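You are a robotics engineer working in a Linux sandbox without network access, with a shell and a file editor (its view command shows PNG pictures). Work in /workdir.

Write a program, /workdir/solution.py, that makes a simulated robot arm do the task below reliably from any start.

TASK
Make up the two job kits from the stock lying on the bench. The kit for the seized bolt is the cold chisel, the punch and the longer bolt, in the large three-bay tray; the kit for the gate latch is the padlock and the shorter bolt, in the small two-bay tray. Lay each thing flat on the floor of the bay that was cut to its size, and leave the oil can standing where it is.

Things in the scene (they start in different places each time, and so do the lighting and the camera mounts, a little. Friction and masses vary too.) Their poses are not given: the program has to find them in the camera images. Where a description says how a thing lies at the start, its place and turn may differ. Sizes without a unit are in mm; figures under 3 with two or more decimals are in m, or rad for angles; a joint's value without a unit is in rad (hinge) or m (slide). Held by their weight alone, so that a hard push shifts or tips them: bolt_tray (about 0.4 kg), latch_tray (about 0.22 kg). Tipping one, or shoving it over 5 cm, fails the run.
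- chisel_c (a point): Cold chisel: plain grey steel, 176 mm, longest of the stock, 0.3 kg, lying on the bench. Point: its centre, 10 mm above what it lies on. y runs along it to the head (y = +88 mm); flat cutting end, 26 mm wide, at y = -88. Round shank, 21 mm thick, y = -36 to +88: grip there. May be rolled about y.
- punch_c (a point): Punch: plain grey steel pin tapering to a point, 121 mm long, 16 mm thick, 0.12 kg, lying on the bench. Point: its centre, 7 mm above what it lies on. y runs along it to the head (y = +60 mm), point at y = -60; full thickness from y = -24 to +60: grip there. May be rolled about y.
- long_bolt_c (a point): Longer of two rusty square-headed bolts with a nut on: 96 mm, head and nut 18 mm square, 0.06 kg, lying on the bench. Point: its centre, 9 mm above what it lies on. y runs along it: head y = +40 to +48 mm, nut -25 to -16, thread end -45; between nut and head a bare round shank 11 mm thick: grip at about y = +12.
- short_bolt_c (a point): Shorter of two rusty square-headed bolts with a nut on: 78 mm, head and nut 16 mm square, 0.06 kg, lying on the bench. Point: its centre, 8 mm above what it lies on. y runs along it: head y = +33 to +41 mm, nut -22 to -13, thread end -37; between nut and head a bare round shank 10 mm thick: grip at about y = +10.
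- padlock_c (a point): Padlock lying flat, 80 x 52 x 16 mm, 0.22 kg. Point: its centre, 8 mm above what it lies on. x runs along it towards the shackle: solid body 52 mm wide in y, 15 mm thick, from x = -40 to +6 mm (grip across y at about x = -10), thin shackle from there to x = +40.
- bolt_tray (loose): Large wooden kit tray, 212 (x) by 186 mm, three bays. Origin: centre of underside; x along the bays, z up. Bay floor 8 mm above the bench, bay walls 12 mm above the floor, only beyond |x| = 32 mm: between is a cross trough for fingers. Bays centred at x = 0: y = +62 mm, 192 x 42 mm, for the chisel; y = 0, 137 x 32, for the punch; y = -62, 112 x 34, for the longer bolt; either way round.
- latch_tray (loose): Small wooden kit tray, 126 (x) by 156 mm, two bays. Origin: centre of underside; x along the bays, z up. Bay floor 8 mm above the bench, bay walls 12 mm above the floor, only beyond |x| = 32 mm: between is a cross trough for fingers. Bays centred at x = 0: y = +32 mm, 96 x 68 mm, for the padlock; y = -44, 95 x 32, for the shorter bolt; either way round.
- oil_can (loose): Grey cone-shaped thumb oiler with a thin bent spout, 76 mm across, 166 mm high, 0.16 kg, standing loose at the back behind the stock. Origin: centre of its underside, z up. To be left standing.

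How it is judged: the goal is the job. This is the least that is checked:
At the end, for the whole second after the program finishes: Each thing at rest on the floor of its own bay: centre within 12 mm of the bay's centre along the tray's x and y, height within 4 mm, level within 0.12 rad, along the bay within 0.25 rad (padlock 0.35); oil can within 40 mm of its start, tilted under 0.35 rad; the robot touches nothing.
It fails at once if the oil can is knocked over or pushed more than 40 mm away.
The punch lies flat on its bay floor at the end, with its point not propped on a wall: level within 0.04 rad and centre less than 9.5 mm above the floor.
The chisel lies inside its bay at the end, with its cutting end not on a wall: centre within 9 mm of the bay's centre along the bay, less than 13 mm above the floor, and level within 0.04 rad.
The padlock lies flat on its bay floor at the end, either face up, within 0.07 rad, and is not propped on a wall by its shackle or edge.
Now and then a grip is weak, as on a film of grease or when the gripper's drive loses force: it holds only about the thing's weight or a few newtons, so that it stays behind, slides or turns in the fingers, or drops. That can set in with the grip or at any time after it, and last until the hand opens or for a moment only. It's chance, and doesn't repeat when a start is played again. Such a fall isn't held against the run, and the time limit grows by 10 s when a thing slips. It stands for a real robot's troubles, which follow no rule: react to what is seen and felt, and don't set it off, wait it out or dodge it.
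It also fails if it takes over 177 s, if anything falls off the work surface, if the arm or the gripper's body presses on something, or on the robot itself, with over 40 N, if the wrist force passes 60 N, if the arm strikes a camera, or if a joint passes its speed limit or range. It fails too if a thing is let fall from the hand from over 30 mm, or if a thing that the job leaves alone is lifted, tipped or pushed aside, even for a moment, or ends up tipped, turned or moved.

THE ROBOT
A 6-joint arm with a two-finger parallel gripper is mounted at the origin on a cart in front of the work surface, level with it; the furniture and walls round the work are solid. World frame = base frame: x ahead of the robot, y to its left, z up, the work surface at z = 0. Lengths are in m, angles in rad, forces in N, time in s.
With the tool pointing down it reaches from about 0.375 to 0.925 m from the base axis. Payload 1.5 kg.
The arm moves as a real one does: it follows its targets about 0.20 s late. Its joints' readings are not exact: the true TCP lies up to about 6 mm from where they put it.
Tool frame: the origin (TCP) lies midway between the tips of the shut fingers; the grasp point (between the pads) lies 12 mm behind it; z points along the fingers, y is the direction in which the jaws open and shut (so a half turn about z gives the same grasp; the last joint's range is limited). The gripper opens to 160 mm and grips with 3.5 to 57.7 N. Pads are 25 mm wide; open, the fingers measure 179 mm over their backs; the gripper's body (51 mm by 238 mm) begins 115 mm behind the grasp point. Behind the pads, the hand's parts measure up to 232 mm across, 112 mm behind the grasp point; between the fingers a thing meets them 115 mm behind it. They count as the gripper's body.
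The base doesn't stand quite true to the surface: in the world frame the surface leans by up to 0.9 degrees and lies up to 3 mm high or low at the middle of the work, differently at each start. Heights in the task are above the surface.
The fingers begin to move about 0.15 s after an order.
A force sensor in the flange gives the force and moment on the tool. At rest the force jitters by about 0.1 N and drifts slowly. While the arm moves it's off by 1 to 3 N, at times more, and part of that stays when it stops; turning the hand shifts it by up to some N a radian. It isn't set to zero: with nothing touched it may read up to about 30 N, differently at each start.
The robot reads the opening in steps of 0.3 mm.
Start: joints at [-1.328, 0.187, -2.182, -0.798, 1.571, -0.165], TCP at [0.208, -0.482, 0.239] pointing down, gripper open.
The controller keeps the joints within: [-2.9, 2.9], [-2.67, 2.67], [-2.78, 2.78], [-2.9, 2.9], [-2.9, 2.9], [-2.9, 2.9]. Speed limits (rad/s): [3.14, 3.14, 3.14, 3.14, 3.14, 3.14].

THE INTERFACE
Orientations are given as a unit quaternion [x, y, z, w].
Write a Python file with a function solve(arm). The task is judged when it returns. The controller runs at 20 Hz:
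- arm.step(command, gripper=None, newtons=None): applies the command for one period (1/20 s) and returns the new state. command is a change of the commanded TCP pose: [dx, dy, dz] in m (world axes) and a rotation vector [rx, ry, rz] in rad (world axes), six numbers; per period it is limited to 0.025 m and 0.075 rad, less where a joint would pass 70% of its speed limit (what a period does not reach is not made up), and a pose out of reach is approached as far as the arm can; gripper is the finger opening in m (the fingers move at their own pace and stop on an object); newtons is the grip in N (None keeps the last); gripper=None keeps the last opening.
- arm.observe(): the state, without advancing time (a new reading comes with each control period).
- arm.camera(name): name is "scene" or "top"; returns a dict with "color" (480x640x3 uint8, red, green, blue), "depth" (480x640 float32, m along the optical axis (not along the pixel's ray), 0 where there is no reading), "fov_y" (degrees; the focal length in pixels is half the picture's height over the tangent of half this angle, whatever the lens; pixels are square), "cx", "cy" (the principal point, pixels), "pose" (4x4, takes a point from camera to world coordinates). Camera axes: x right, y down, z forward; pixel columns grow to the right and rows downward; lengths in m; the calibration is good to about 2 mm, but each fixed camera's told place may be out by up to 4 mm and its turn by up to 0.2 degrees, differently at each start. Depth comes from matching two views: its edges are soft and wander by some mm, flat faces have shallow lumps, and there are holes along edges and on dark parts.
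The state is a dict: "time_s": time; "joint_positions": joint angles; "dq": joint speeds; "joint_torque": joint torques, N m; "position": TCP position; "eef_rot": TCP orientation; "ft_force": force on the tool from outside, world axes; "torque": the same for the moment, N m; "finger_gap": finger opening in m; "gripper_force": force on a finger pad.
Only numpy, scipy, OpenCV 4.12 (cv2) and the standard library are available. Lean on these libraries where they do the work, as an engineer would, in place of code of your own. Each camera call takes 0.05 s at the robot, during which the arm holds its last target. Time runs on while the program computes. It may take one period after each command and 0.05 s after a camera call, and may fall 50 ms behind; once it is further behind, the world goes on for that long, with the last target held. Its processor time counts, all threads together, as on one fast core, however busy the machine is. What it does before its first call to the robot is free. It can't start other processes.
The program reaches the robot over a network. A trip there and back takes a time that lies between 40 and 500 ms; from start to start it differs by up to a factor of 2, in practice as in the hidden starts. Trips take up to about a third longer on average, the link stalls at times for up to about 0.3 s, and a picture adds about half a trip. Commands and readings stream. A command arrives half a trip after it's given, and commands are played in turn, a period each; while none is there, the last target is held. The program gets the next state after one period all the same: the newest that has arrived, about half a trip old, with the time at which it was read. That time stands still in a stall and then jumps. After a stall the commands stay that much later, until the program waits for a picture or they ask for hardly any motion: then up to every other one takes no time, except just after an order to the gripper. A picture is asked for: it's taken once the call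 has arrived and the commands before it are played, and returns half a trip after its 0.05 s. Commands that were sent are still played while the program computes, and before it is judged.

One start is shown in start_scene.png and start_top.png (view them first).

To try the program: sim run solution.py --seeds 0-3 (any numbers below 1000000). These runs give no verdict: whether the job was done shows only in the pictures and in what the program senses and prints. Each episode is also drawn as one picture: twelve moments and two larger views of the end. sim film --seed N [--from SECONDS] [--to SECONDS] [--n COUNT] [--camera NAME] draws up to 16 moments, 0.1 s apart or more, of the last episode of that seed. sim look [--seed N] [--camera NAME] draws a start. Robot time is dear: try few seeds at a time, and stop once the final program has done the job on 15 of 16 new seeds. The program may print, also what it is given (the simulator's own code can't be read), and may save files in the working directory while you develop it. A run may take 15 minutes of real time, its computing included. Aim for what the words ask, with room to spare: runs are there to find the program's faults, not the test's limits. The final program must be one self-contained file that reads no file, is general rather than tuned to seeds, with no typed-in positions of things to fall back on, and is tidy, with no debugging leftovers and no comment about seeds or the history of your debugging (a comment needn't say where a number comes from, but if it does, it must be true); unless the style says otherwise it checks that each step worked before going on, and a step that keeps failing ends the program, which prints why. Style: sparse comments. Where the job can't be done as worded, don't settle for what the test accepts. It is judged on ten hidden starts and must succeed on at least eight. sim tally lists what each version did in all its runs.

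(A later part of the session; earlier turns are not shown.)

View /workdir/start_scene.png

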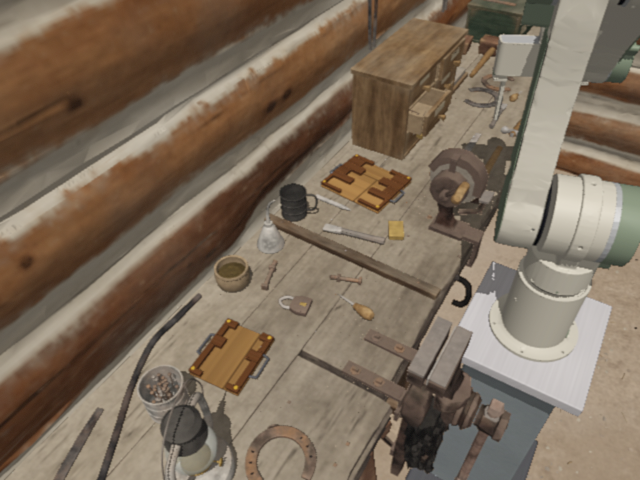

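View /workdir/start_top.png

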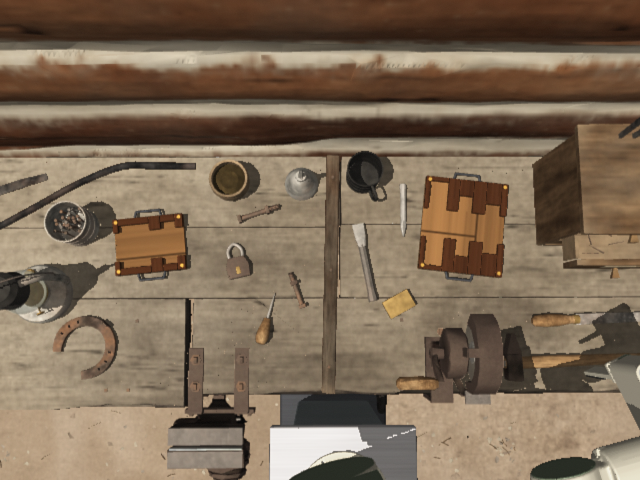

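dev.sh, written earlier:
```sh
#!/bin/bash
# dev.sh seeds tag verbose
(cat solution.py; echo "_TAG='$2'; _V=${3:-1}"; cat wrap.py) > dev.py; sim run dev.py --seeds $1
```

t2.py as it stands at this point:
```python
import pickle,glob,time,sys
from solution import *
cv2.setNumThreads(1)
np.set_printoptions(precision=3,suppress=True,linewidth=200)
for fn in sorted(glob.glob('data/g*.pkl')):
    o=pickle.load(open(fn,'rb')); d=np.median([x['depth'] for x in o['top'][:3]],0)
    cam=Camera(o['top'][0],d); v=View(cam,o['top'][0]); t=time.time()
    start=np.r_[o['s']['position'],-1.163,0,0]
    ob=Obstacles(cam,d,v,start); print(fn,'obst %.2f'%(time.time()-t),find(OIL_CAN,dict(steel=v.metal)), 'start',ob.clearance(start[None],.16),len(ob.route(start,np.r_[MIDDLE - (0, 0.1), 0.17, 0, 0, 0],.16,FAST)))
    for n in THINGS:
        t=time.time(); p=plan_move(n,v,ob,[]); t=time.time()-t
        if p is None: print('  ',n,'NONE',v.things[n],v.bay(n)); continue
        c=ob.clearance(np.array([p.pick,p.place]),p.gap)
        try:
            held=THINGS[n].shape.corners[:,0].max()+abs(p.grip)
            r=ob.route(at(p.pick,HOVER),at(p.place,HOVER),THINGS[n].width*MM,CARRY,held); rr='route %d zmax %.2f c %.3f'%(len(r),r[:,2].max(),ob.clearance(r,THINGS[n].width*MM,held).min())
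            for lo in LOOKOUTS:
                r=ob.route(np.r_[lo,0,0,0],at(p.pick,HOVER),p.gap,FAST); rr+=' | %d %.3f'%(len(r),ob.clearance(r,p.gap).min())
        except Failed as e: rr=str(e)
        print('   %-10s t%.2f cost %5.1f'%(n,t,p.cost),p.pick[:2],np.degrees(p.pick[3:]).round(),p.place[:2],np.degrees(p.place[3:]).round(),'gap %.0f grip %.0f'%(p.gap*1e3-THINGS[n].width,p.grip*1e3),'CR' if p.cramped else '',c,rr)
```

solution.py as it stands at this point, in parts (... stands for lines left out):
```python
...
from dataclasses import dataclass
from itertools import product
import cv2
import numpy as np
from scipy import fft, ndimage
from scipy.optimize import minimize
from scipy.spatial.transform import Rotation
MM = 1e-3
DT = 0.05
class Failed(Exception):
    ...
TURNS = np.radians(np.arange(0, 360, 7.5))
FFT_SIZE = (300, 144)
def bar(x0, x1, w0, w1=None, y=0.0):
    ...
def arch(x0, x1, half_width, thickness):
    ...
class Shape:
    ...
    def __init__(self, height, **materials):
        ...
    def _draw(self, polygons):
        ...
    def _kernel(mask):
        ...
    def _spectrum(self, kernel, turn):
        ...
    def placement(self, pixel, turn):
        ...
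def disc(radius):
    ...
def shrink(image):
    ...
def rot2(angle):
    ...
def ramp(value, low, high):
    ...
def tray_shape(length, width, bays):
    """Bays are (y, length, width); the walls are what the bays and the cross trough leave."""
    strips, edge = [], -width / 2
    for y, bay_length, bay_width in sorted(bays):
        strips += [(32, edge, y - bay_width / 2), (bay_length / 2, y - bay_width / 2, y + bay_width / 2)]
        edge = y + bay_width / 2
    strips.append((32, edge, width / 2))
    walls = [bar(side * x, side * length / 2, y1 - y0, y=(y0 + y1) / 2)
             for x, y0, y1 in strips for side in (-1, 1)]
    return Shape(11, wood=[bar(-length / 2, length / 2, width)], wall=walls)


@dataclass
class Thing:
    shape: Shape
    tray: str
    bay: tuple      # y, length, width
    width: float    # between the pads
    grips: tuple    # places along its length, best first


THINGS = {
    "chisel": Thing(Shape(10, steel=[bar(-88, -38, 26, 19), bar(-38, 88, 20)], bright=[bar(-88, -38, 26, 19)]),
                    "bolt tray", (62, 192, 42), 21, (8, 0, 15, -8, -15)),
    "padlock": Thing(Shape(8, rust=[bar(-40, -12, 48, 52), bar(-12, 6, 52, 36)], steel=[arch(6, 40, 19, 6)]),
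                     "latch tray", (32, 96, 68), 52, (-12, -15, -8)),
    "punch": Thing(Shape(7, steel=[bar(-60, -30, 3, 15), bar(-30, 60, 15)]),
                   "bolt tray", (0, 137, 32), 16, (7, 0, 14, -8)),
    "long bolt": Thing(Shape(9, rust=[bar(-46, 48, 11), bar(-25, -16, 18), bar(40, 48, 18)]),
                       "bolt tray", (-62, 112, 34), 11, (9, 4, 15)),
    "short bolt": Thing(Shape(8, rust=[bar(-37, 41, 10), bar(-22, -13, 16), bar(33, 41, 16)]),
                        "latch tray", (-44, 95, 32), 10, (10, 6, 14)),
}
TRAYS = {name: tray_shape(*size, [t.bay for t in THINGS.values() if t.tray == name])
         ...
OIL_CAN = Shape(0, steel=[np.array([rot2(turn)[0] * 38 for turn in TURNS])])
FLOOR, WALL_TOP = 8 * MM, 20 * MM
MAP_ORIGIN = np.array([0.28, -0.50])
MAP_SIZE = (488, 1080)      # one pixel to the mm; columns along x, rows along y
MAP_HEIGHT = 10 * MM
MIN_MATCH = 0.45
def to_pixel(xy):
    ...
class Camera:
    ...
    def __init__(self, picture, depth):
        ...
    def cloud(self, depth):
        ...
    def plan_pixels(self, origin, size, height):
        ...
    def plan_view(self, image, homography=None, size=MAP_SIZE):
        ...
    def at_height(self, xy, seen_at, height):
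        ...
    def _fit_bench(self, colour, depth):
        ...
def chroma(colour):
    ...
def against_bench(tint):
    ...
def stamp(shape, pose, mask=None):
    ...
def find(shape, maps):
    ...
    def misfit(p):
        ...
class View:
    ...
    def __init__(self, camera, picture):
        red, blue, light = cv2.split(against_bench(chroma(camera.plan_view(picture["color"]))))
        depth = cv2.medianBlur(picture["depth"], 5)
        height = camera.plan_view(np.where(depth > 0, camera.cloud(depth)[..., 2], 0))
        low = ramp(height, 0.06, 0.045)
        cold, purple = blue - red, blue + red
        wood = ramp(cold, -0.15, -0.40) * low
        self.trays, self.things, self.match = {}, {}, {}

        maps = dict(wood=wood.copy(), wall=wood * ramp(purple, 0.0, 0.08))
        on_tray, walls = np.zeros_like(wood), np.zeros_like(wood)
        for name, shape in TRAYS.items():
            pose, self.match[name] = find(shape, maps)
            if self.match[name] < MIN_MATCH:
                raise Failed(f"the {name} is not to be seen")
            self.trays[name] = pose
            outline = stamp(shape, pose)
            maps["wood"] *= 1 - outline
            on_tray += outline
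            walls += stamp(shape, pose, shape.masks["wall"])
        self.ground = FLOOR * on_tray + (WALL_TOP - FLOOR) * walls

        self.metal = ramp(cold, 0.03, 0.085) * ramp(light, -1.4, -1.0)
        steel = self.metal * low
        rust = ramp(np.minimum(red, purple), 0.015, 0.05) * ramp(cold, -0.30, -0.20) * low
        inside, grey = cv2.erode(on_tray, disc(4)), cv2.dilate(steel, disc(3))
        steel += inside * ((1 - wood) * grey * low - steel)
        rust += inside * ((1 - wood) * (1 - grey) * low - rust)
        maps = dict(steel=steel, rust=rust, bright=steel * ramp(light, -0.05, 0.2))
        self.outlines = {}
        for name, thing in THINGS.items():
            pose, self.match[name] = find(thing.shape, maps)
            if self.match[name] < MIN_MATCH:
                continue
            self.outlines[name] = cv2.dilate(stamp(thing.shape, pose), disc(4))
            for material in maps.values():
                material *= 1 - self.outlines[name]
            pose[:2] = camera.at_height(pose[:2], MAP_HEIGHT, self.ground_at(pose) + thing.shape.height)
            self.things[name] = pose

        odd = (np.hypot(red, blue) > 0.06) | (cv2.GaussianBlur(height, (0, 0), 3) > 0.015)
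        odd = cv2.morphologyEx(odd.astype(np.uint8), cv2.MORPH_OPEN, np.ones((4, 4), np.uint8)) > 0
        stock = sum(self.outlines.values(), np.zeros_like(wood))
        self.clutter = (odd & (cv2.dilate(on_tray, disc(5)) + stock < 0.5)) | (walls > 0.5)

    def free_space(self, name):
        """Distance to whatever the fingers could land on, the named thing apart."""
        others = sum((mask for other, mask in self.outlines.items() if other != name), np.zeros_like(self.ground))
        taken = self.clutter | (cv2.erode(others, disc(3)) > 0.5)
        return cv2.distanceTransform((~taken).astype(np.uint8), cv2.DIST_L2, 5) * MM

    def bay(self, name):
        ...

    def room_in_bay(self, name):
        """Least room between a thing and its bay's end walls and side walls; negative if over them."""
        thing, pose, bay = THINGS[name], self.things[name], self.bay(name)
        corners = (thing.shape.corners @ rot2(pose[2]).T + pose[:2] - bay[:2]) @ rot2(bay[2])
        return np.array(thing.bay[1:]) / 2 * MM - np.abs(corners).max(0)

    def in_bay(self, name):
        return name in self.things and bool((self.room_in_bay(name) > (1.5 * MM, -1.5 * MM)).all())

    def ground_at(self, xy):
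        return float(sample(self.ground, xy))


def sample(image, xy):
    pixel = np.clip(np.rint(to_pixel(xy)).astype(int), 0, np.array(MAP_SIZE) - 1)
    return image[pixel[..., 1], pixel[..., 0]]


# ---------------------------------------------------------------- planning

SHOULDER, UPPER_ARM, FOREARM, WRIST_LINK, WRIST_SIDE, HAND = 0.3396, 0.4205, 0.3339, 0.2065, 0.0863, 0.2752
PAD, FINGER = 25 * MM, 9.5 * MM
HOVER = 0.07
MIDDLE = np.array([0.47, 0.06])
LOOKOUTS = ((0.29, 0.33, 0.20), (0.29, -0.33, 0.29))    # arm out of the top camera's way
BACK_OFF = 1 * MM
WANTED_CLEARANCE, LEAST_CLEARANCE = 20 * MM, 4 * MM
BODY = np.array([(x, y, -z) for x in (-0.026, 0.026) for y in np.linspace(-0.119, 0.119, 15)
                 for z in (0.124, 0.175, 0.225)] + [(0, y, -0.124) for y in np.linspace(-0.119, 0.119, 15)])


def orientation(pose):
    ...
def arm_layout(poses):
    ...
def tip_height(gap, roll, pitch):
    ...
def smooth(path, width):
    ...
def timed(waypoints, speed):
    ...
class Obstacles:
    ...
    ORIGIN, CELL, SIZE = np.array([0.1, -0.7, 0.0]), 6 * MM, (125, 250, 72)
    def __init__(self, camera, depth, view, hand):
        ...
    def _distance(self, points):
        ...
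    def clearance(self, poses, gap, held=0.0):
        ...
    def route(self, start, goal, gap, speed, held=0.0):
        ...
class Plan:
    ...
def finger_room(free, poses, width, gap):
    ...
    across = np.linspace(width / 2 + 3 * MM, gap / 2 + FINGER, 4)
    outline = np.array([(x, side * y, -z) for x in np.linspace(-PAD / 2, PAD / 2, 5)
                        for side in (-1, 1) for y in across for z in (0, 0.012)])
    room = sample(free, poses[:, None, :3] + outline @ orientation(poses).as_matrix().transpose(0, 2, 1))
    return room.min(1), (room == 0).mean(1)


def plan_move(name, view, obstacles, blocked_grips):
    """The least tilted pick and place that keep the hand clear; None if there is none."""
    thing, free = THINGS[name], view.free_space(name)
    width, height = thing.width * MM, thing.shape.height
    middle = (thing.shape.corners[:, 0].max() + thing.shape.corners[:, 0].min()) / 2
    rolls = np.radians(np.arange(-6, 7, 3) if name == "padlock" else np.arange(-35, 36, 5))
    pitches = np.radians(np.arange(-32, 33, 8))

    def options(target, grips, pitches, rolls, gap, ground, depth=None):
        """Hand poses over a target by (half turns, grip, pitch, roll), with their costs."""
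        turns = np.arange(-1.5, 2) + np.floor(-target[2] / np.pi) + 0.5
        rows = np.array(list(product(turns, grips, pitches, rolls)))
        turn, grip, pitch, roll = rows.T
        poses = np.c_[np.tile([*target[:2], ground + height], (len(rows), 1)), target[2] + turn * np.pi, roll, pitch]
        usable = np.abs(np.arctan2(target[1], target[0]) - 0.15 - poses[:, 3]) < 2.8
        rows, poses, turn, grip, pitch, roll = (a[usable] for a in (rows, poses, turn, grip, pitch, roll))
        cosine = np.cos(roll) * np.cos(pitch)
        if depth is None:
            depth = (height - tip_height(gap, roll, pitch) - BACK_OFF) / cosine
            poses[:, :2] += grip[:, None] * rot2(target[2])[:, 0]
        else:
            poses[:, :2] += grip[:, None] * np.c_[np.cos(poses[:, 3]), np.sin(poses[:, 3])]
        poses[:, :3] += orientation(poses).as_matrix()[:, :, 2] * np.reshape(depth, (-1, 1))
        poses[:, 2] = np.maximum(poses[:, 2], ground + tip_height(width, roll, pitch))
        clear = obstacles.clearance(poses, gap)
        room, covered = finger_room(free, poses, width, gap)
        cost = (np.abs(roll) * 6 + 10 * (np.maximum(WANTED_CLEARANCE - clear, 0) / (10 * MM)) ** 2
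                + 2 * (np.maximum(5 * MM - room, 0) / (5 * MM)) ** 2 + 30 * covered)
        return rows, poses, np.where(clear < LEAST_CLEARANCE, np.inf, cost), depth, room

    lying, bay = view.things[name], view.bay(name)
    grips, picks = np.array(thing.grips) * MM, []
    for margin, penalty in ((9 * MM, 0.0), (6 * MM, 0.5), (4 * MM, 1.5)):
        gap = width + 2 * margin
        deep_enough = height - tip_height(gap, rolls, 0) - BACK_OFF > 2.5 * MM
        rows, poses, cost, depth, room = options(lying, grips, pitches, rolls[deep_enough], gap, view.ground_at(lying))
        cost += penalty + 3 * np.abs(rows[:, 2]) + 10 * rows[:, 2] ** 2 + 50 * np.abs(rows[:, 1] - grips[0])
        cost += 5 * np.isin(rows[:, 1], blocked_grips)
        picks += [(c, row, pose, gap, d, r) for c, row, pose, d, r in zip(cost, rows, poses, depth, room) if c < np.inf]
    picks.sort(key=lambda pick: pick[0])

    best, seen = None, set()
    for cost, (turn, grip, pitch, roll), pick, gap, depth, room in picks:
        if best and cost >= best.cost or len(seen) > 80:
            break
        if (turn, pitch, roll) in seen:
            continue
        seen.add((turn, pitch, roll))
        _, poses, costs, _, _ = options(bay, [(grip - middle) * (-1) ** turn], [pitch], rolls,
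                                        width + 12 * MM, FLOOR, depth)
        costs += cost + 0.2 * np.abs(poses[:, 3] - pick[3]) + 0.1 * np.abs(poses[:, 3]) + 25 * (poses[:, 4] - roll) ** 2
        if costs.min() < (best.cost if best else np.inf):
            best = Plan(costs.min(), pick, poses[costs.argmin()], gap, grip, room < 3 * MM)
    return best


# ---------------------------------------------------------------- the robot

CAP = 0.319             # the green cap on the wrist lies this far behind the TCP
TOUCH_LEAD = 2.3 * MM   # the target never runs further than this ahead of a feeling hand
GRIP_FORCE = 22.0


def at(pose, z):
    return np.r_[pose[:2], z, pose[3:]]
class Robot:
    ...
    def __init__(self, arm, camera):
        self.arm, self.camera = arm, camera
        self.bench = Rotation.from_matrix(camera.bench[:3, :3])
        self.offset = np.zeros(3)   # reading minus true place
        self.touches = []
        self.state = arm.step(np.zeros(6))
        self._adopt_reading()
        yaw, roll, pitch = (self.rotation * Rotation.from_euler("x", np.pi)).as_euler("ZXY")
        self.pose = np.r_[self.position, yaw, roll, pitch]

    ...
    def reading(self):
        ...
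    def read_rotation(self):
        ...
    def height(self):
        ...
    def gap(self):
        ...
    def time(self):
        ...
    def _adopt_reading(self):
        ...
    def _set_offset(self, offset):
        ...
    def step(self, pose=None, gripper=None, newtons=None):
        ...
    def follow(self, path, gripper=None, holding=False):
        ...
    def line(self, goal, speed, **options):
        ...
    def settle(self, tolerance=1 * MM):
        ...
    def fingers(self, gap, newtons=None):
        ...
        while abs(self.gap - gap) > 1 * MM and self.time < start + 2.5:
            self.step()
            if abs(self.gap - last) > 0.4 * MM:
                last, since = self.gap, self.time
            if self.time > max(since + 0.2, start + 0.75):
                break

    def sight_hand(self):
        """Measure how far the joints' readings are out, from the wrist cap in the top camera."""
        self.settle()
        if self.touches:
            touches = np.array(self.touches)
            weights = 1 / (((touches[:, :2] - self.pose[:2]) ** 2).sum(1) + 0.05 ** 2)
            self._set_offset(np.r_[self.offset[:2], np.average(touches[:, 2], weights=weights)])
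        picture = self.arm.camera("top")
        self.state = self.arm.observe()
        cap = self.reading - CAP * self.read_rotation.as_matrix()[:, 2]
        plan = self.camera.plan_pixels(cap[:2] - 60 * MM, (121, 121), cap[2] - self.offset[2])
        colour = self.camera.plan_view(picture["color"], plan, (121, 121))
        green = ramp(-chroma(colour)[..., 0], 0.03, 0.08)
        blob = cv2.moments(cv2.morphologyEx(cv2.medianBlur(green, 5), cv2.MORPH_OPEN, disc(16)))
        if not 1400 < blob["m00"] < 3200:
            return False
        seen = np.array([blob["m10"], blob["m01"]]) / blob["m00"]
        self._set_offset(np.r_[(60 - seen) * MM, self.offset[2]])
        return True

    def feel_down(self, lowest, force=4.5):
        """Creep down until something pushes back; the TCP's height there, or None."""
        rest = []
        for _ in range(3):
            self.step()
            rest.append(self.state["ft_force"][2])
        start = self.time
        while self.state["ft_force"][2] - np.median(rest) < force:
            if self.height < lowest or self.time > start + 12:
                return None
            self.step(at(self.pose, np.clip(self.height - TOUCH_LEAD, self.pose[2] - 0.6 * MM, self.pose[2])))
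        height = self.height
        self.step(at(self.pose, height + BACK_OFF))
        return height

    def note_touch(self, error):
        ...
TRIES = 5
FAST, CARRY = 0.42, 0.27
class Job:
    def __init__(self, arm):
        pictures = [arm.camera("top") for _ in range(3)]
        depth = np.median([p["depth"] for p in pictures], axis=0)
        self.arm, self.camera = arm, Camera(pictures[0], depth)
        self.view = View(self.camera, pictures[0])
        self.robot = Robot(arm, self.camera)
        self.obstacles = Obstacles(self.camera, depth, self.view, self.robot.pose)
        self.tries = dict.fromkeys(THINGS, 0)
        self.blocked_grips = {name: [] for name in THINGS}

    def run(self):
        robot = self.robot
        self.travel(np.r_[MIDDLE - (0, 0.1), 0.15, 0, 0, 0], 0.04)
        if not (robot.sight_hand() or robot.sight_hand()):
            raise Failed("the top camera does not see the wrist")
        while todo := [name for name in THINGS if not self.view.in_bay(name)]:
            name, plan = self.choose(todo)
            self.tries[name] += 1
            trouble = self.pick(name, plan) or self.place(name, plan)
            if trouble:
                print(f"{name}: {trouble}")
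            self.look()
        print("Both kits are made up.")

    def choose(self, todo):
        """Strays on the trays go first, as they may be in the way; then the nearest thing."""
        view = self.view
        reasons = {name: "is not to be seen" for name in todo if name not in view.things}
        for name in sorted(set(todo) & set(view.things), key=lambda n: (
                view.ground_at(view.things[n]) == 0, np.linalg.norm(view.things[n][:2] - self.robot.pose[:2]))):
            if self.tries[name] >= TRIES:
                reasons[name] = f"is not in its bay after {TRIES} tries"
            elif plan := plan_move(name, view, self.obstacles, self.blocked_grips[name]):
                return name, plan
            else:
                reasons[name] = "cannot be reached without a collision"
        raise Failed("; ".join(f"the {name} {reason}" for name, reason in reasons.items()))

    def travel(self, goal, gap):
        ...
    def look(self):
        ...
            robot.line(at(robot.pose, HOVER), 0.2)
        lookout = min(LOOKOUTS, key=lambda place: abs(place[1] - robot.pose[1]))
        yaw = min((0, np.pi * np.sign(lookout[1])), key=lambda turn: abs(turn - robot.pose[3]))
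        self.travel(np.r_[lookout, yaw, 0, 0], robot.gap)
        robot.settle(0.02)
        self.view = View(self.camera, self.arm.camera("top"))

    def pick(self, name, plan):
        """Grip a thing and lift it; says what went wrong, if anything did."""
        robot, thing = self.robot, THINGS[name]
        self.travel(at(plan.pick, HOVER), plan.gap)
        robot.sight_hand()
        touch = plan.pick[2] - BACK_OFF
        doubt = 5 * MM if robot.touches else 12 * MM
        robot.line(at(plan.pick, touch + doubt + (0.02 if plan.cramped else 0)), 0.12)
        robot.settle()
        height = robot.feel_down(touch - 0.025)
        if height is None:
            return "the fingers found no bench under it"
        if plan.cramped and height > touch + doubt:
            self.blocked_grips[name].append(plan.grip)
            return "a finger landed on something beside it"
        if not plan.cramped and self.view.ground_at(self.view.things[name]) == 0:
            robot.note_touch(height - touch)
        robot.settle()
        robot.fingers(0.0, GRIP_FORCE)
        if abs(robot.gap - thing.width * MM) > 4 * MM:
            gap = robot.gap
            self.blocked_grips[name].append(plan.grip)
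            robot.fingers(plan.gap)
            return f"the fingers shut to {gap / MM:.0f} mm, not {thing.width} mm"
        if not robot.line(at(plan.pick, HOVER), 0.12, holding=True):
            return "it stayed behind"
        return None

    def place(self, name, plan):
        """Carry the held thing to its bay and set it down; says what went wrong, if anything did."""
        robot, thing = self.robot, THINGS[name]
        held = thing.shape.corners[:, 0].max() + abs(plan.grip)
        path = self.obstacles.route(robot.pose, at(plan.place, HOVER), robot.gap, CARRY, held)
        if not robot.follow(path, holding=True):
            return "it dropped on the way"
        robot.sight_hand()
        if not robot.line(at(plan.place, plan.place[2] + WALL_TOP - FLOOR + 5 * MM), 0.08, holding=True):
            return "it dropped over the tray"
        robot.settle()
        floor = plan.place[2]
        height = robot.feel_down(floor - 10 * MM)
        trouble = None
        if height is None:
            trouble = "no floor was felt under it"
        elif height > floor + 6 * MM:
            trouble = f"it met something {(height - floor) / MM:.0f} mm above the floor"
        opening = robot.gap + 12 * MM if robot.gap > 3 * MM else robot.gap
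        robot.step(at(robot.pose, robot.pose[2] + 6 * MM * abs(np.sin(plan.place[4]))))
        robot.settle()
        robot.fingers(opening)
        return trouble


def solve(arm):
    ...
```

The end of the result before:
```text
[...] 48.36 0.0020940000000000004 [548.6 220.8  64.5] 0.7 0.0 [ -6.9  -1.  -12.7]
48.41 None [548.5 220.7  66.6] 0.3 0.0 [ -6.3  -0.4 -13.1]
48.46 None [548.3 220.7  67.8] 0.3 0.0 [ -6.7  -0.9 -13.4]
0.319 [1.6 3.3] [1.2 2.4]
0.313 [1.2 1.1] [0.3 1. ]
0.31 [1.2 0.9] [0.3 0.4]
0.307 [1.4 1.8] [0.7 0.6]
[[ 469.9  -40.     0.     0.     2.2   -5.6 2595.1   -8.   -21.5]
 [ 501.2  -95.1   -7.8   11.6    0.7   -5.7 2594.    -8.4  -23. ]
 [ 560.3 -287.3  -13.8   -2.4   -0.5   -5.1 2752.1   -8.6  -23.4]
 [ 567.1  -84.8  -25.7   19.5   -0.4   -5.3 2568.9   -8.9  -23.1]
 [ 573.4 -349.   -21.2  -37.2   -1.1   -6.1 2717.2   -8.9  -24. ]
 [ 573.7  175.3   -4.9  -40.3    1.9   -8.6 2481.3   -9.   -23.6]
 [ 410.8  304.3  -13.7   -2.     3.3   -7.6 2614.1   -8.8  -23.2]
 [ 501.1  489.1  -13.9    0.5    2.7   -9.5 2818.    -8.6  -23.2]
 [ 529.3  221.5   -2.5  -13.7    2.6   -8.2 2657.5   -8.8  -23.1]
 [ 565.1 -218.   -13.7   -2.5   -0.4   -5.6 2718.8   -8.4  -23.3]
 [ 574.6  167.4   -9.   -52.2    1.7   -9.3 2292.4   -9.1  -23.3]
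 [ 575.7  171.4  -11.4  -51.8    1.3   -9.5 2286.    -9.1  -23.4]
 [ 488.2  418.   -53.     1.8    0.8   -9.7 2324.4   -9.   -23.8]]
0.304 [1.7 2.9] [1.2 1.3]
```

```bash
cd /workdir; cat > ed.py <<'E'
s=open('solution.py').read()
def rep(a,b):
    global s
    assert s.count(a)==1,(s.count(a),a)
    s=s.replace(a,b)
def between(a,b,new):
    global s
    i=s.index(a); j=s.index(b,i); s=s[:i]+new+s[j:]
def save(): open('solution.py','w').write(s)
E
python3 - <<'E'
from ed import *
import ed
rep('"bolt tray", (0, 137, 32), 16,','"bolt tray", (0, 137, 32), 14,')
rep("BACK_OFF = 1 * MM","BACK_OFF = 0.7 * MM\nSNUG = 4 * MM       # spare opening at which a rolled hand is lowered a second time")
rep("CAP = 0.319             # the green cap on the wrist lies this far behind the TCP","CAP = 0.310             # the middle of the green cap on the wrist lies this far behind the TCP")
between("    def in_bay(","    def ground_at",'''    def in_bay(self, name, felt_floor):
        """Close to a side wall it could be propped on it, unless it was felt to reach the floor."""
        least = (2 * MM, -1.5 * MM if felt_floor else 2 * MM)
        return name in self.things and bool((self.room_in_bay(name) > least).all())

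''')
between("def plan_move(","# ---------------------------------------------------------------- the robot",'''def hand_poses(target, centre_height, yaw, roll, pitch, along, depth):
    """Hand poses on a thing: TCP `along` its length from its centre and `depth` beyond its axis."""
    across = depth * np.sin(roll)
    return np.column_stack([target[0] + along * np.cos(yaw) - across * np.sin(yaw),
                            target[1] + along * np.sin(yaw) + across * np.cos(yaw),
                            centre_height - depth * np.cos(roll), yaw, roll, pitch])


def yaws_along(target):
    """Hand yaws in line with a target that the last joint can reach."""
    yaws = target[2] + np.pi * np.arange(-4, 3)
    return yaws[np.abs(np.arctan2(target[1], target[0]) - 0.15 - yaws) < 2.8]


def plan_move(name, view, obstacles, poor_grips):
    """The least tilted pick and place that keep the hand clear; None if there is none."""
    thing, free = THINGS[name], view.free_space(name)
    lying, bay = view.things[name], view.bay(name)
    width, height, grips = thing.width * MM, thing.shape.height, np.array(thing.grips) * MM
    middle = (thing.shape.corners[:, 0].max() + thing.shape.corners[:, 0].min()) / 2
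    rolls = np.radians(np.arange(-6, 7, 3) if name == "padlock" else np.arange(-35, 36, 5))
    pitches = np.radians(np.arange(-32, 33, 8))

    def rate(poses, gap):
        clear = obstacles.clearance(poses, gap)
        room, covered = finger_room(free, poses, width, gap)
        cost = (6 * np.abs(poses[:, 4]) + 10 * (np.maximum(WANTED_CLEARANCE - clear, 0) / (10 * MM)) ** 2
                + 2 * (np.maximum(5 * MM - room, 0) / (5 * MM)) ** 2 + 30 * covered)
        return np.where(clear < LEAST_CLEARANCE, np.inf, cost), room

    deep_rolls = rolls[height - tip_height(width + SNUG, rolls, 0) - BACK_OFF > 3.8 * MM]
    yaw, grip, roll, pitch = np.array(list(product(yaws_along(lying), grips, deep_rolls, pitches))).T
    facing = np.sign(np.cos(yaw - lying[2]))
    along = facing * grip - height * np.tan(pitch)
    depth = (height - tip_height(width + SNUG, roll, pitch) - BACK_OFF) / np.cos(roll)
    poses = hand_poses(lying, view.rest[name] + height, yaw, roll, pitch, along, depth)
    awkward = 3 * np.abs(pitch) + 10 * pitch ** 2 + 50 * np.abs(grip - grips[0]) + 5 * np.isin(grip, poor_grips)
    picks = []
    for spare, penalty in ((18 * MM, 0.0), (12 * MM, 0.5), (8 * MM, 1.5), (5 * MM, 4.0)):
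        costs, room = rate(poses, width + spare)
        picks += [(cost, i, width + spare, room[i]) for i, cost in enumerate(costs + awkward + penalty)]

    best, seen = None, set()
    for cost, i, gap, room in sorted(picks):
        if cost >= (best.cost if best else np.inf):
            break
        if (yaw[i], roll[i], pitch[i]) in seen:
            continue
        seen.add((yaw[i], roll[i], pitch[i]))
        new_yaw, new_roll = np.array(list(product(yaws_along(bay), rolls))).T
        places = hand_poses(bay, FLOOR + height, new_yaw, new_roll, np.full(len(new_yaw), pitch[i]),
                            along[i] - facing[i] * middle, depth[i])
        places[:, 2] = np.maximum(places[:, 2], FLOOR + tip_height(width, new_roll, pitch[i]))
        costs = (cost + rate(places, width + RELEASE)[0] + 25 * (new_roll - roll[i]) ** 2
                 + 0.2 * np.abs(new_yaw - yaw[i]) + 0.1 * np.abs(new_yaw))
        if costs.min() < (best.cost if best else np.inf):
            best = Plan(costs.min(), poses[i], places[costs.argmin()], gap, grip[i], room < 3 * MM)
    return best


''')
rep("SNUG = 4","RELEASE = 12 * MM   # spare opening for letting go\nSNUG = 4")
rep('''            pose[:2] = camera.at_height(pose[:2], MAP_HEIGHT, self.ground_at(pose) + thing.shape.height)
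''','''            self.rest[name] = self._rest_height(thing.shape, pose)
            pose[:2] = camera.at_height(pose[:2], MAP_HEIGHT, self.rest[name] + thing.shape.height)
''')
rep("self.trays, self.things, self.match = {}, {}, {}","self.trays, self.things, self.rest, self.match = {}, {}, {}, {}")
rep('''    def free_space(''','''    def _rest_height(self, shape, pose):
        """Height of a thing's underside at its middle, as each half lies on bench, floor or wall."""
        reach = np.linspace(0, shape.corners[:, 0].max() - 6 * MM, 20)[:, None] * rot2(pose[2])[:, 0]
        return np.mean([sample(self.ground, pose[:2] + side * reach).max() for side in (-1, 1)])

    def free_space(''')
between("    def sight_hand(","    def feel_down",'''    def sight_hand(self):
        """Find how far the joints' readings are out here, from earlier touches and the wrist cap."""
        self.settle()
        if self.touches:
            self._set_offset(np.r_[self.offset[:2], self._nearby(self.touches)])
        picture = self.arm.camera("top")
        self.state = self.arm.observe()
        cap = self.reading - CAP * self.read_rotation.as_matrix()[:, 2]
        plan = self.camera.plan_pixels(cap[:2] - 60 * MM, (121, 121), cap[2] - self.offset[2])
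        colour = self.camera.plan_view(picture["color"], plan, (121, 121))
        tint = chroma(colour)[..., :2]
        own = np.median(tint[50:71, 50:71], axis=(0, 1))
        alike = cv2.medianBlur(ramp(np.linalg.norm(tint - own, axis=-1), 0.08, 0.05), 5)
        blob = cv2.moments(cv2.morphologyEx(alike, cv2.MORPH_OPEN, disc(18)))
        seen = own.sum() < -0.1 and 2000 < blob["m00"] < 3200 and colour[20:101, 20:101].any(-1).all()
        if seen:
            error = (60 - np.array([blob["m10"], blob["m01"]]) / blob["m00"]) * MM
            self.sightings.append(np.r_[self.pose[:2], error])
        if self.sightings:
            self._set_offset(np.r_[self._nearby(self.sightings), self.offset[2]])
        return seen

    def _nearby(self, records):
        """Mean of (x, y, values...) records, weighted towards those taken near the hand."""
        records = np.array(records)
        weights = 1 / (((records[:, :2] - self.pose[:2]) ** 2).sum(1) + 0.04 ** 2)
        return np.average(records[:, 2:], axis=0, weights=weights)

''')
rep("self.touches = []","self.touches, self.sightings = [], []")
rep("self.blocked_grips = {name: [] for name in THINGS}","self.poor_grips = {name: [] for name in THINGS}\n        self.felt_floor = dict.fromkeys(THINGS, False)")
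rep("self.obstacles, self.blocked_grips[name])","self.obstacles, self.poor_grips[name])")
rep("if not self.view.in_bay(name)]","if not self.view.in_bay(name, self.felt_floor[name])]")
rep('''            if trouble:
''','''            self.felt_floor[name] = not trouble
            if trouble:
''')
rep("view.ground_at(view.things[n]) == 0,","view.rest[n] == 0,")
between("    def ground_at","def sample","\n")
between("    def pick(","    def place(",'''    def pick(self, name, plan):
        """Grip a thing and lift it; says what went wrong, if anything did."""
        robot, width, rest = self.robot, THINGS[name].width * MM, self.view.rest[name]
        self.travel(at(plan.pick, HOVER), plan.gap)
        robot.sight_hand()
        touch = rest + tip_height(plan.gap, *plan.pick[4:])
        doubt = 5 * MM if robot.touches else 12 * MM
        robot.line(at(plan.pick, touch + doubt + (max(0.027 - rest, 0) if plan.cramped else 0)), 0.12)
        robot.settle()
        height = robot.feel_down(touch - rest - 0.02)
        if height is None:
            return "the fingers found no bench under it"
        if plan.cramped and height > touch + doubt - 1 * MM:
            self.poor_grips[name].append(plan.grip)
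            return "a finger landed on something beside it"
        if not plan.cramped and rest == 0:
            robot.note_touch(height - touch)
        robot.settle()
        if abs(plan.pick[4]) > 0.01:
            robot.fingers(width + SNUG)
            robot.feel_down(robot.height - 5 * MM)
            robot.settle()

        robot.fingers(0.0, GRIP_FORCE)
        trouble = None
        if abs(robot.gap - width) > 4 * MM:
            self.poor_grips[name].append(plan.grip)
            trouble = f"the fingers shut to {robot.gap / MM:.0f} mm, not {width / MM:.0f} mm"
        elif robot.state["gripper_force"] < GRIP_FORCE / 2:
            trouble = "the grip is weak"
        if trouble:
            robot.let_go(plan.gap)
        elif not robot.line(at(plan.pick, HOVER), 0.12, holding=True):
            trouble = "it slipped out as the hand rose"
        return trouble

''')
between("        opening = robot.gap + 12","        return trouble\n\n\ndef solve",'''        elif robot.gap < 3 * MM:
            trouble = "it dropped over the tray"
        robot.let_go(robot.gap + RELEASE)
''')
rep('''    def sight_hand(''','''    def let_go(self, gap):
        """Open, first rising by as much as the lower finger of a rolled hand will sink."""
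        self.step(at(self.pose, self.pose[2] + max(gap - self.gap, 0) / 2 * abs(np.sin(self.pose[4]))))
        self.settle()
        self.fingers(gap)

    def sight_hand(''')
rep("TRIES = 5","TRIES = 6")
save()
E
sed -i 's/0\.17, 0, 0, 0/0.15, 0, 0, 0/' t2.py; OMP_NUM_THREADS=1 python3 t2.py | grep -v "cost   [01]\.. " | grep -v obst| cut -c1-190; ./dev.sh 2-5 b
```

```text
   long bolt  t0.33 cost   7.7 [0.564 0.252] [ 51. -15.  16.] [ 0.543 -0.348] [  2. -25.  16.] gap 18 grip 9  [0.061 0.017] route 53 zmax 0.07 c 0.024 | 24 0.092 | 41 0.059
   long bolt  t0.28 cost   9.2 [ 0.562 -0.074] [-68. -10.  16.] [ 0.565 -0.34 ] [ 10. -20.  16.] gap 18 grip 9  [0.023 0.014] route 30 zmax 0.07 c 0.014 | 32 0.023 | 33 0.023
   short bolt t0.10 cost   4.3 [0.569 0.177] [83.  0. 24.] [0.487 0.418] [-2.  0. 24.] gap 18 grip 14  [0.017 0.055] route 31 zmax 0.07 c 0.031 | 32 0.031 | 38 0.026
   long bolt  t0.11 cost   3.3 [0.605 0.122] [ 77.   0. -24.] [0.524 0.331] [-11.   0. -24.] gap 18 grip 9  [0.022 0.039] route 36 zmax 0.07 c 0.031 | 35 0.034 | 37 0.034
   short bolt t0.17 cost   7.1 [0.553 0.228] [ 33.  10. -16.] [ 0.457 -0.354] [  5.  25. -16.] gap 18 grip 10  [0.04 0.02] route 65 zmax 0.16 c 0.026 | 23 0.041 | 40 0.041
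   short bolt t0.08 cost   5.8 [0.575 0.089] [  3. -10.   0.] [ 0.636 -0.34 ] [-10. -25.   0.] gap 18 grip 10  [0.058 0.018] route 41 zmax 0.07 c 0.023 | 27 0.063 | 35 0.050
   long bolt  t0.33 cost  10.2 [0.467 0.215] [-29. -15.  16.] [ 0.603 -0.362] [ -5. -35.  16.] gap 18 grip 9  [0.061 0.019] route 58 zmax 0.11 c 0.025 | 20 0.122 | 38 0.041
   short bolt t0.25 cost   9.2 [0.49  0.237] [-80. -10.  16.] [ 0.564 -0.35 ] [ -8. -30.  16.] gap 18 grip 10  [0.03  0.019] route 58 zmax 0.11 c 0.019 | 31 0.049 | 42 0.042
   long bolt  t0.22 cost   8.1 [0.503 0.104] [ -8. -15.  16.] [ 0.528 -0.348] [ -6. -30.  16.] gap 18 grip 9  [0.061 0.023] route 42 zmax 0.07 c 0.025 | 25 0.091 | 34 0.032
   padlock    t0.06 cost   5.6 [0.581 0.116] [99.  0. 32.] [ 0.476 -0.238] [-3.  0. 32.] gap 18 grip -8  [0.018 0.066] route 42 zmax 0.11 c 0.028 | 37 0.028 | 38 0.028
   long bolt  t0.15 cost   4.6 [ 0.533 -0.124] [-23. -15.   8.] [ 0.608 -0.334] [  6. -20.   8.] gap 18 grip 9  [0.063 0.021] route 25 zmax 0.07 c 0.021 | 34 0.076 | 28 0.039
   long bolt  t0.11 cost   5.8 [ 0.456 -0.231] [-87. -15. -16.] [0.502 0.328] [-11. -10. -16.] gap 18 grip 15  [0.017 0.081] route 50 zmax 0.07 c 0.035 | 37 0.035 | 39 0.027
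   short bolt t0.16 cost  16.7 [0.579 0.186] [-132.   10.   16.] [ 0.616 -0.275] [-8.  0. 16.] gap 18 grip 14  [0.009 0.018] route 55 zmax 0.07 c 0.019 | 44 0.047 | 52 0.047
seed 2: ran (91.36 s, 2.11 s of it while the program computed)
  peaks (forces smoothed over 0.04 s; joint_speed as a share of its limit): {'wrist_N': 26.08, 'joint_speed': 0.5}
  printed:
      5.1 sight True [472.6 -38. ] off [-2.6 -2.   0. ]
    5.1 padlock cost 0.2 [598.9 -97.7   0.7] [-62.6   0.    0. ] [ 653.4 -264.5    8.7] [-10.2   0.    0. ] gap 70 grip -12 
      7.1 sight True [600.3 -97.3] off [-4.1 -2.5  0. ]
      11.0 touch -2.9 above lowest 17.1 gap 70.1 f 4.1
      14.8 sight True [ 654.3 -264.2] off [-5.  -2.7 -2.9]
      19.2 touch 7.6 above lowest 8.9 gap 51.0 f 22.0
      22.4 look padlo d[-0.3 -0.3] a-1 room[7.7 7.5] m0.97
    22.4 long bolt cost 0.2 [ 517.5 -219.7    0.7] [43.8  0.   0. ] [545.5 348.2   8.7] [-9.4  0.   0. ] gap 29 grip 9 
      24.7 sight True [ 516.4 -220.1] off [-3.9 -2.3 -2.9]
      27.1 touch 0.5 above lowest 20.5 gap 29.0 f 7.0
      32.2 sight True [543.5 349.6] off [-1.9 -3.6 -2.7]
      36.6 touch 7.2 above lowest 8.5 gap 10.5 f 24.1
      39.3 look padlo d[-0.3 -0.2] a-1 room[7.8 7.7] m0.97; long  d[-0.5  0.2] a0 room[8.5 7.5] m0.80
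    39.3 chisel cost 0.1 [454.2 267.1   0.7] [-19.1   0.    0. ] [550.7 473.9   8.7] [-9.1  0.   0. ] gap 39 grip 8 
      41.4 sight True [454.  266.7] off [-1.7 -3.3 -2.7]
      43.9 touch 0.3 above lowest 20.3 gap 39.1 f 5.1
      47.9 sight True [550.9 475.1] off [-1.9 -4.5 -2.4]
      52.5 touch 6.5 above lowest 7.8 gap 20.6 f 22.0
      55.3 look chise d[-1.7  1.5] a0 room[6.3 6.2] m0.94; padlo d[-0.1 -0.3] a-1 room[7.9 7.6] m0.97; long  d[-0.6  0.4] a0 room[8.5 7.4] m0.80
    55.3 punch cost 0.1 [575.6 190.7   0.7] [17.  0.  0.] [555.6 410.2   8.7] [-9.1  0.   0. ] gap 32 grip 7 
      57.7 sight True [576.3 190. ] off [-2.6 -3.8 -2.5]
      60.4 touch -0.7 above lowest 19.3 gap 32.1 f 5.8
      64.7 sight True [554.9 410.4] off [-1.9 -4.  -2.7]
      68.4 touch 12.5 above lowest 13.8 gap 12.2 f 22.0
      71.1 look chise d[-1.9  1.6] a0 room[6.1 6. ] m0.94; padlo d[-0.1 -0.4] a-1 room[7.9 7.5] m0.97; punch d[1.6 0.8] a1 room[6.8 6.9] m0.83; long  d[-0.5  0.5] a1 room[8.4 7. ] m0.80
    71.1 short bolt cost 5.8 [575.1  88.9   3.6] [  3.1 -10.    0. ] [ 635.7 -340.3   14.1] [-10.1 -25.    0. ] gap 28 grip 10 
      73.7 sight True [576.2  88.4] off [-2.9 -3.5 -2.9]
      76.3 touch 3.6 above lowest 19.5 gap 27.9 f 5.5
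      77.5 touch 2.9 above lowest 3.6 gap 14.0 f 3.6
      82.3 sight True [ 637.8 -341.4] off [-5.  -2.4 -2.6]
      86.4 touch 14.6 above lowest 10.5 gap 9.4 f 22.0
      89.6 look chise d[-1.9  1.6] a0 room[6.  5.9] m0.94; padlo d[-0.3 -0.5] a-1 room[7.7 7.4] m0.96; punch d[1.7 0.9] a1 room[6.7 6.9] m0.83; long  d[-0.5  0.5] a0 room[8.4 7.1] m0.80; short d[-2.2 -2.2] a3 room[8.1 4.5] m0.76
    Both kits are made up.
    END chise d[-1.9  1.6] a0 room[6.  5.9] m0.94; padlo d[-0.3 -0.5] a-1 room[7.7 7.4] m0.96; punch d[1.7 0.9] a1 room[6.7 6.9] m0.83; long  d[-0.5  0.5] a0 room[8.4 7.1] m0.80; short d[-2.2 -2.2] a3 room[8.1 4.5] m0.76 trays moved [1.0, 0.2]
    data/rb_356637.pkl
seed 3: ran (96.39 s, 2.27 s of it while the program computed)
  peaks (forces smoothed over 0.04 s; joint_speed as a share of its limit): {'wrist_N': 26.34, 'joint_speed': 0.43}
  printed:
      5.2 sight True [470.7 -40.3] off [-0.7  0.3  0. ]
    5.2 short bolt cost 0.0 [550.6 -45.4   0.7] [-6.7  0.   0. ] [438.  352.1   8.7] [-8.  0.  0.] gap 28 grip 10 
      6.6 sight True [551.4 -45.2] off [-1.5  0.1  0. ]
      10.8 touch -3.6 above lowest 16.4 gap 27.9 f 5.7
      15.5 sight True [435.1 351.6] off [ 1.4  0.6 -3.6]
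      19.9 touch 8.6 above lowest 9.9 gap 9.4 f 22.0
      22.5 look short d[-2.1 -0.2] a0 room[8.3 7.7] m0.73
    22.5 punch cost 0.8 [450.5 216.8   2.4] [-56.7   0.    8. ] [ 543.2 -285.9   10.4] [2. 0. 8.] gap 32 grip 7 
      24.8 sight True [451.2 217.1] off [ 0.8  0.3 -3.6]
      27.3 touch 2.0 above lowest 20.3 gap 32.1 f 5.6
      32.4 sight True [ 546.6 -285.7] off [-2.6  0.1 -3.6]
      37.0 touch 8.2 above lowest 7.7 gap 12.6 f 23.8
      40.2 look punch d[-2.5 -1.7] a-0 room[6.  6.7] m0.85; short d[-2.3 -0.1] a0 room[8.2 7.8] m0.73
    40.2 chisel cost 0.0 [ 548.5 -126.6    0.7] [-2.  0.  0.] [ 541.9 -224.8    8.7] [1.9 0.  0. ] gap 39 grip 8 
      42.8 sight True [ 547.2 -126.4] off [-1.3 -0.1 -3.6]
      45.3 touch -0.2 above lowest 19.8 gap 39.1 f 5.8
      48.7 sight True [ 542.6 -224.7] off [-2.  -0.2 -3.8]
      53.3 touch 7.8 above lowest 9.1 gap 20.6 f 22.0
      56.4 look chise d[-2.1 -2.6] a-0 room[5.9 5.2] m1.02; punch d[-2.5 -1.7] a-0 room[5.9 6.7] m0.85; short d[-2.3 -0.2] a0 room[8.1 7.7] m0.73
    56.4 padlock cost 0.1 [577.3 162.4   0.7] [11.4  0.   0. ] [428.7 430.3   8.7] [-7.9  0.   0. ] gap 70 grip -12 
      59.6 sight True [575.1 162.4] off [ 0.2 -0.2 -3.5]
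      62.2 touch 0.0 above lowest 20.0 gap 70.1 f 6.6
      66.5 sight True [427.  429.6] off [ 1.9  0.5 -3.4]
      71.1 touch 8.3 above lowest 9.6 gap 51.0 f 22.0
      73.7 look chise d[-2.3 -2.6] a-0 room[5.7 5. ] m1.02; padlo d[-0.5 -0.1] a-0 room[7.4 7.9] m0.98; punch d[-2.7 -1.8] a-0 room[5.8 6.6] m0.85; short d[-2.3 -0.1] a0 room[8.2 7.9] m0.74
    73.7 long bolt cost 7.4 [564.1 252.2   8.5] [ 50.8 -15.   16. ] [ 543.6 -348.9   17.8] [  1.9 -25.   16. ] gap 29 grip 9 
      76.3 sight True [564.8 252.8] off [ 1.2 -0.1 -3.4]
      79.1 touch 7.9 above lowest 18.2 gap 29.0 f 4.8
      80.8 touch 7.8 above lowest 2.7 gap 15.0 f 5.5
      86.6 sight True [ 547.1 -349.2] off [-2.3  0.2 -3.8]
      91.4 touch 14.4 above lowest 6.7 gap 10.1 f 25.1
      94.5 look chise d[-2.3 -2.7] a-0 room[5.7 4.8] m1.02; padlo d[-0.6 -0.2] a-0 room[7.3 7.8] m0.99; punch d[-2.2 -1.9] a0 room[6.3 6.6] m0.85; long  d[ 1.5 -1.4] a1 room[8.4 6. ] m0.82; short d[-2.4 -0.1] a0 room[8.1 7.8] m0.73
    Both kits are made up.
    END chise d[-2.3 -2.7] a-0 room[5.7 4.8] m1.02; padlo d[-0.6 -0.2] a-0 room[7.3 7.8] m0.99; punch d[-2.2 -1.9] a0 room[6.3 6.6] m0.85; long  d[ 1.5 -1.4] a1 room[8.4 6. ] m0.82; short d[-2.4 -0.1] a0 room[8.1 7.8] m0.73 trays moved [2.1, 0.2]
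    data/rb_355473.pkl
seed 4: ran (117.67 s, 5.1 s of it while the program computed)
  peaks (forces smoothed over 0.04 s; joint_speed as a share of its limit): {'wrist_N': 33.4, 'joint_speed': 0.45}
  printed:
      8.6 sight True [465.9 -36.2] off [ 4.1 -3.8  0. ]
    8.6 long bolt cost 0.2 [514.4 -56.7   0.7] [29.2  0.   0. ] [492.1 337.7   8.7] [-9.8  0.   0. ] gap 29 grip 9 
      10.3 sight True [514.7 -56.6] off [ 3.8 -3.9  0. ]
      13.7 touch 2.9 above lowest 22.9 gap 29.0 f 5.3
      18.3 sight True [492.  337.5] off [ 4.  -3.8  2.9]
      23.5 touch 7.2 above lowest 8.5 gap 10.5 f 23.8
      26.4 look long  d[0.  0.9] a0 room[8. 7.] m0.80
    26.4 short bolt cost 9.2 [489.8 237.3   7. ] [-79.8 -10.   16. ] [ 564.2 -350.2   18.7] [ -7.7 -30.   16. ] gap 28 grip 10 
      29.3 sight True [490.  237.7] off [ 3.7 -4.2  2.9]
      32.3 touch 6.0 above lowest 18.4 gap 27.9 f 3.7
      34.0 touch 6.3 above lowest 3.4 gap 14.0 f 3.6
    short bolt: the grip is weak
      38.3 look long  d[-0.2  0.8] a0 room[7.8 7.1] m0.80
    38.3 short bolt cost 9.2 [491.1 237.4   7. ] [-79.4 -10.   16. ] [ 564.2 -350.2   18.7] [ -7.7 -30.   16. ] gap 28 grip 10 
      41.2 sight True [490.9 237.4] off [ 3.9 -4.2  1.4]
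      43.9 touch 7.4 above lowest 19.9 gap 27.9 f 5.4
      45.6 touch 6.4 above lowest 3.6 gap 14.0 f 2.9
      51.3 sight True [ 566.1 -352.3] off [ 2.  -2.1  2.4]
      56.5 touch 15.9 above lowest 7.2 gap 9.4 f 25.5
      59.9 look long  d[-0.   0.7] a0 room[8.  7.3] m0.80; short d[ 0.3 -0.4] a0 room[6.8 7.4] m0.75
    59.9 chisel cost 0.1 [ 630.8 -138.7    0.7] [1.5 0.  0. ] [513.3 459.9   8.7] [-9.9  0.   0. ] gap 39 grip 8 
      62.8 sight True [ 629.9 -137.8] off [ 2.9 -3.   2.6]
      65.8 touch -0.3 above lowest 19.7 gap 39.1 f 6.3
      71.7 sight True [512.5 461.1] off [ 3.7 -4.2  1.5]
      76.6 touch 8.1 above lowest 9.4 gap 20.6 f 22.1
      79.3 look chise d[-0.6  1.2] a0 room[7.3 6.3] m0.93; long  d[-0.1  0.7] a-0 room[7.9 7.2] m0.79; short d[ 0.3 -0.5] a-0 room[6.8 7.5] m0.75
    79.3 punch cost 0.0 [407.6  93.2   0.7] [-6.9  0.   0. ] [504.  398.9   8.7] [-9.9  0.   0. ] gap 32 grip 7 
      82.0 sight True [407.5  92.7] off [ 3.8 -3.6  1.8]
      84.4 touch 1.6 above lowest 21.6 gap 32.1 f 4.1
      88.9 sight True [503.9 399.1] off [ 3.8 -3.9  1.6]
      94.0 touch 8.3 above lowest 9.6 gap 12.6 f 22.6
      96.9 look chise d[-0.7  1.1] a1 room[7.2 5.8] m0.93; punch d[-1.3  0.5] a-0 room[7.1 7.8] m0.86; long  d[0.3 0.9] a0 room[8.3 7.1] m0.79; short d[ 0.2 -0.5] a0 room[6.7 7.3] m0.75
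    96.9 padlock cost 0.0 [572.8 172.9   0.7] [-1.1  0.   0. ] [ 573.  -274.8    8.7] [-7.2  0.   0. ] gap 70 grip -12 
      99.7 sight True [573.  172.8] off [ 3.6 -3.9  1.7]
      102.5 touch 0.6 above lowest 20.6 gap 70.1 f 5.2
      107.5 sight True [ 574.  -275.9] off [ 2.6 -2.8  2.4]
      112.5 touch 7.9 above lowest 9.2 gap 51.0 f 24.3
      115.7 look chise d[-0.8  1.4] a0 room[7.1 6. ] m0.92; padlo d[-3.2 -0.9] a2 room[3.9 6.6] m1.01; punch d[-1.5  0.4] a-0 room[7.  7.9] m0.86; long  d[0.3 0.7] a0 room[8.2 7.2] m0.79; short d[ 0.3 -0.4] a0 room[6.8 7.6] m0.76
    Both kits are made up.
    END chise d[-0.8  1.4] a0 room[7.1 6. ] m0.92; padlo d[-3.2 -0.9] a2 room[3.9 6.6] m1.01; punch d[-1.5  0.4] a-0 room[7.  7.9] m0.86; long  d[0.3 0.7] a0 room[8.2 7.2] m0.79; short d[ 0.3 -0.4] a0 room[6.8 7.6] m0.76 trays moved [1.1, 1.6]
    data/rb_389315.pkl
seed 5: ran (114.12 s, 2.6 s of it while the program computed)
  peaks (forces smoothed over 0.04 s; joint_speed as a share of its limit): {'wrist_N': 23.98, 'joint_speed': 0.52}
  printed:
      5.4 sight True [469.1 -37.3] off [ 0.9 -2.7  0. ]
    5.4 punch cost 1.9 [461.6 -42.6   2.3] [-5.2 -5.   0. ] [ 609.5 -300.5   10.9] [ -5. -10.   0.] gap 32 grip 7 
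      7.0 sight True [461.9 -42.7] off [ 0.7 -2.6  0. ]
      10.6 touch 2.6 above lowest 20.4 gap 32.1 f 5.1
      11.9 touch 1.6 above lowest 4.1 gap 18.1 f 5.0
      16.2 sight True [ 610.8 -300.7] off [-0.7 -2.4  0.4]
      21.1 touch 9.3 above lowest 8.5 gap 12.6 f 23.6
      24.6 look punch d[ 4.2 -2.2] a0 room[4.3 6.2] m0.84
    24.6 padlock cost 0.1 [ 601.5 -113.2    0.7] [13.8  0.   0. ] [507.3 462.3   8.7] [-10.6   0.    0. ] gap 70 grip -12 
      27.6 sight True [ 600.9 -113. ] off [-0.1 -2.5  0.4]
      30.5 touch -0.6 above lowest 19.4 gap 70.1 f 6.1
      36.2 sight True [505.9 462.5] off [ 1.4 -2.7  0.1]
      41.1 touch 7.1 above lowest 8.4 gap 51.0 f 22.0
      44.0 look padlo d[-0.8  0.1] a-0 room[7.  7.8] m1.00; punch d[ 4.2 -2.2] a0 room[4.3 6.2] m0.84
    44.0 long bolt cost 10.2 [467.2 214.6   8.5] [-28.8 -15.   16. ] [ 602.5 -361.6   20. ] [ -5.1 -35.   16. ] gap 29 grip 9 
      46.5 sight True [467.  214.8] off [ 1.6 -2.9  0.2]
      49.5 touch 7.9 above lowest 18.2 gap 29.0 f 3.9
      51.3 touch 7.7 above lowest 2.6 gap 15.0 f 6.7
    long bolt: it slipped out as the hand rose
      54.7 look padlo d[-0.9  0.2] a-1 room[6.9 7.7] m1.00; punch d[ 4.2 -2.2] a0 room[4.3 6.2] m0.84
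    54.7 long bolt cost 10.2 [466.8 213.6   8.5] [-28.8 -15.   16. ] [ 602.5 -361.6   20. ] [ -5.1 -35.   16. ] gap 29 grip 9 
      57.3 sight True [466.6 213.5] off [ 1.8 -2.8 -1.6]
      59.9 touch 9.5 above lowest 19.8 gap 29.0 f 5.4
      61.7 touch 7.9 above lowest 2.9 gap 15.0 f 5.2
      67.6 sight True [ 605.  -362.4] off [-0.7 -2.  -0.3]
      72.7 touch 16.9 above lowest 6.8 gap 10.1 f 25.6
      76.0 look padlo d[-0.9  0.2] a-1 room[6.9 7.7] m1.00; punch d[ 4.5 -2.1] a-0 room[4.  6.3] m0.84; long  d[-1.7 -0.1] a-1 room[8.2 6.8] m0.80
    76.0 short bolt cost 1.9 [541.  123.7   4.1] [-81.   0. -16.] [499.4 386.5  12.1] [-10.7   0.  -16. ] gap 28 grip 10 
      79.6 sight True [539.1 124. ] off [ 1.2 -2.3 -1.2]
      82.2 touch 3.8 above lowest 20.4 gap 27.9 f 5.3
      86.3 sight True [499.4 386.2] off [ 1.2 -2.  -1.3]
      91.0 touch 11.6 above lowest 9.4 gap 9.4 f 23.4
      93.7 look padlo d[-0.8  0. ] a-1 room[6.9 7.8] m0.99; punch d[ 4.4 -2.2] a-0 room[4.  6.2] m0.84; long  d[-1.9 -0.2] a-1 room[8.  6.7] m0.80; short d[2.  0.6] a0 room[8.5 7.3] m0.72
    93.7 chisel cost 0.2 [569.7 213.7   0.7] [-63.6   0.    0. ] [ 600.4 -237.5    8.7] [-4.8  0.   0. ] gap 39 grip 8 
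      96.4 sight True [569.5 214.4] off [ 1.4 -2.7 -1.2]
      99.0 touch 0.9 above lowest 20.9 gap 39.1 f 3.7
      104.3 sight True [ 602.2 -237.5] off [-0.4 -2.7 -0.3]
      109.1 touch 7.9 above lowest 9.2 gap 20.6 f 22.0
      112.2 look chise d[-0.3 -0.9] a0 room[7.6 7.7] m1.01; padlo d[-0.8  0. ] a-1 room[6.9 7.9] m0.99; punch d[ 4.3 -2.1] a-0 room[4.1 6.4] m0.84; long  d[-2.  -0.1] a-1 room[7.9 6.8] m0.80; short d[2.  0.6] a0 room[8.5 7.3] m0.72
    Both kits are made up.
    END chise d[-0.3 -0.9] a0 room[7.6 7.7] m1.01; padlo d[-0.8  0. ] a-1 room[6.9 7.9] m0.99; punch d[ 4.3 -2.1] a-0 room[4.1 6.4] m0.84; long  d[-2.  -0.1] a-1 room[7.9 6.8] m0.80; short d[2.  0.6] a0 room[8.5 7.3] m0.72 trays moved [1.2, 1.5]
    data/rb_351680.pkl
seed 2 drawn, picture: /workdir/pics/film_19_2.png
seed 3 drawn, picture: /workdir/pics/film_19_3.png
seed 4 drawn, picture: /workdir/pics/film_19_4.png
seed 5 drawn, picture: /workdir/pics/film_19_5.png
4 run
```

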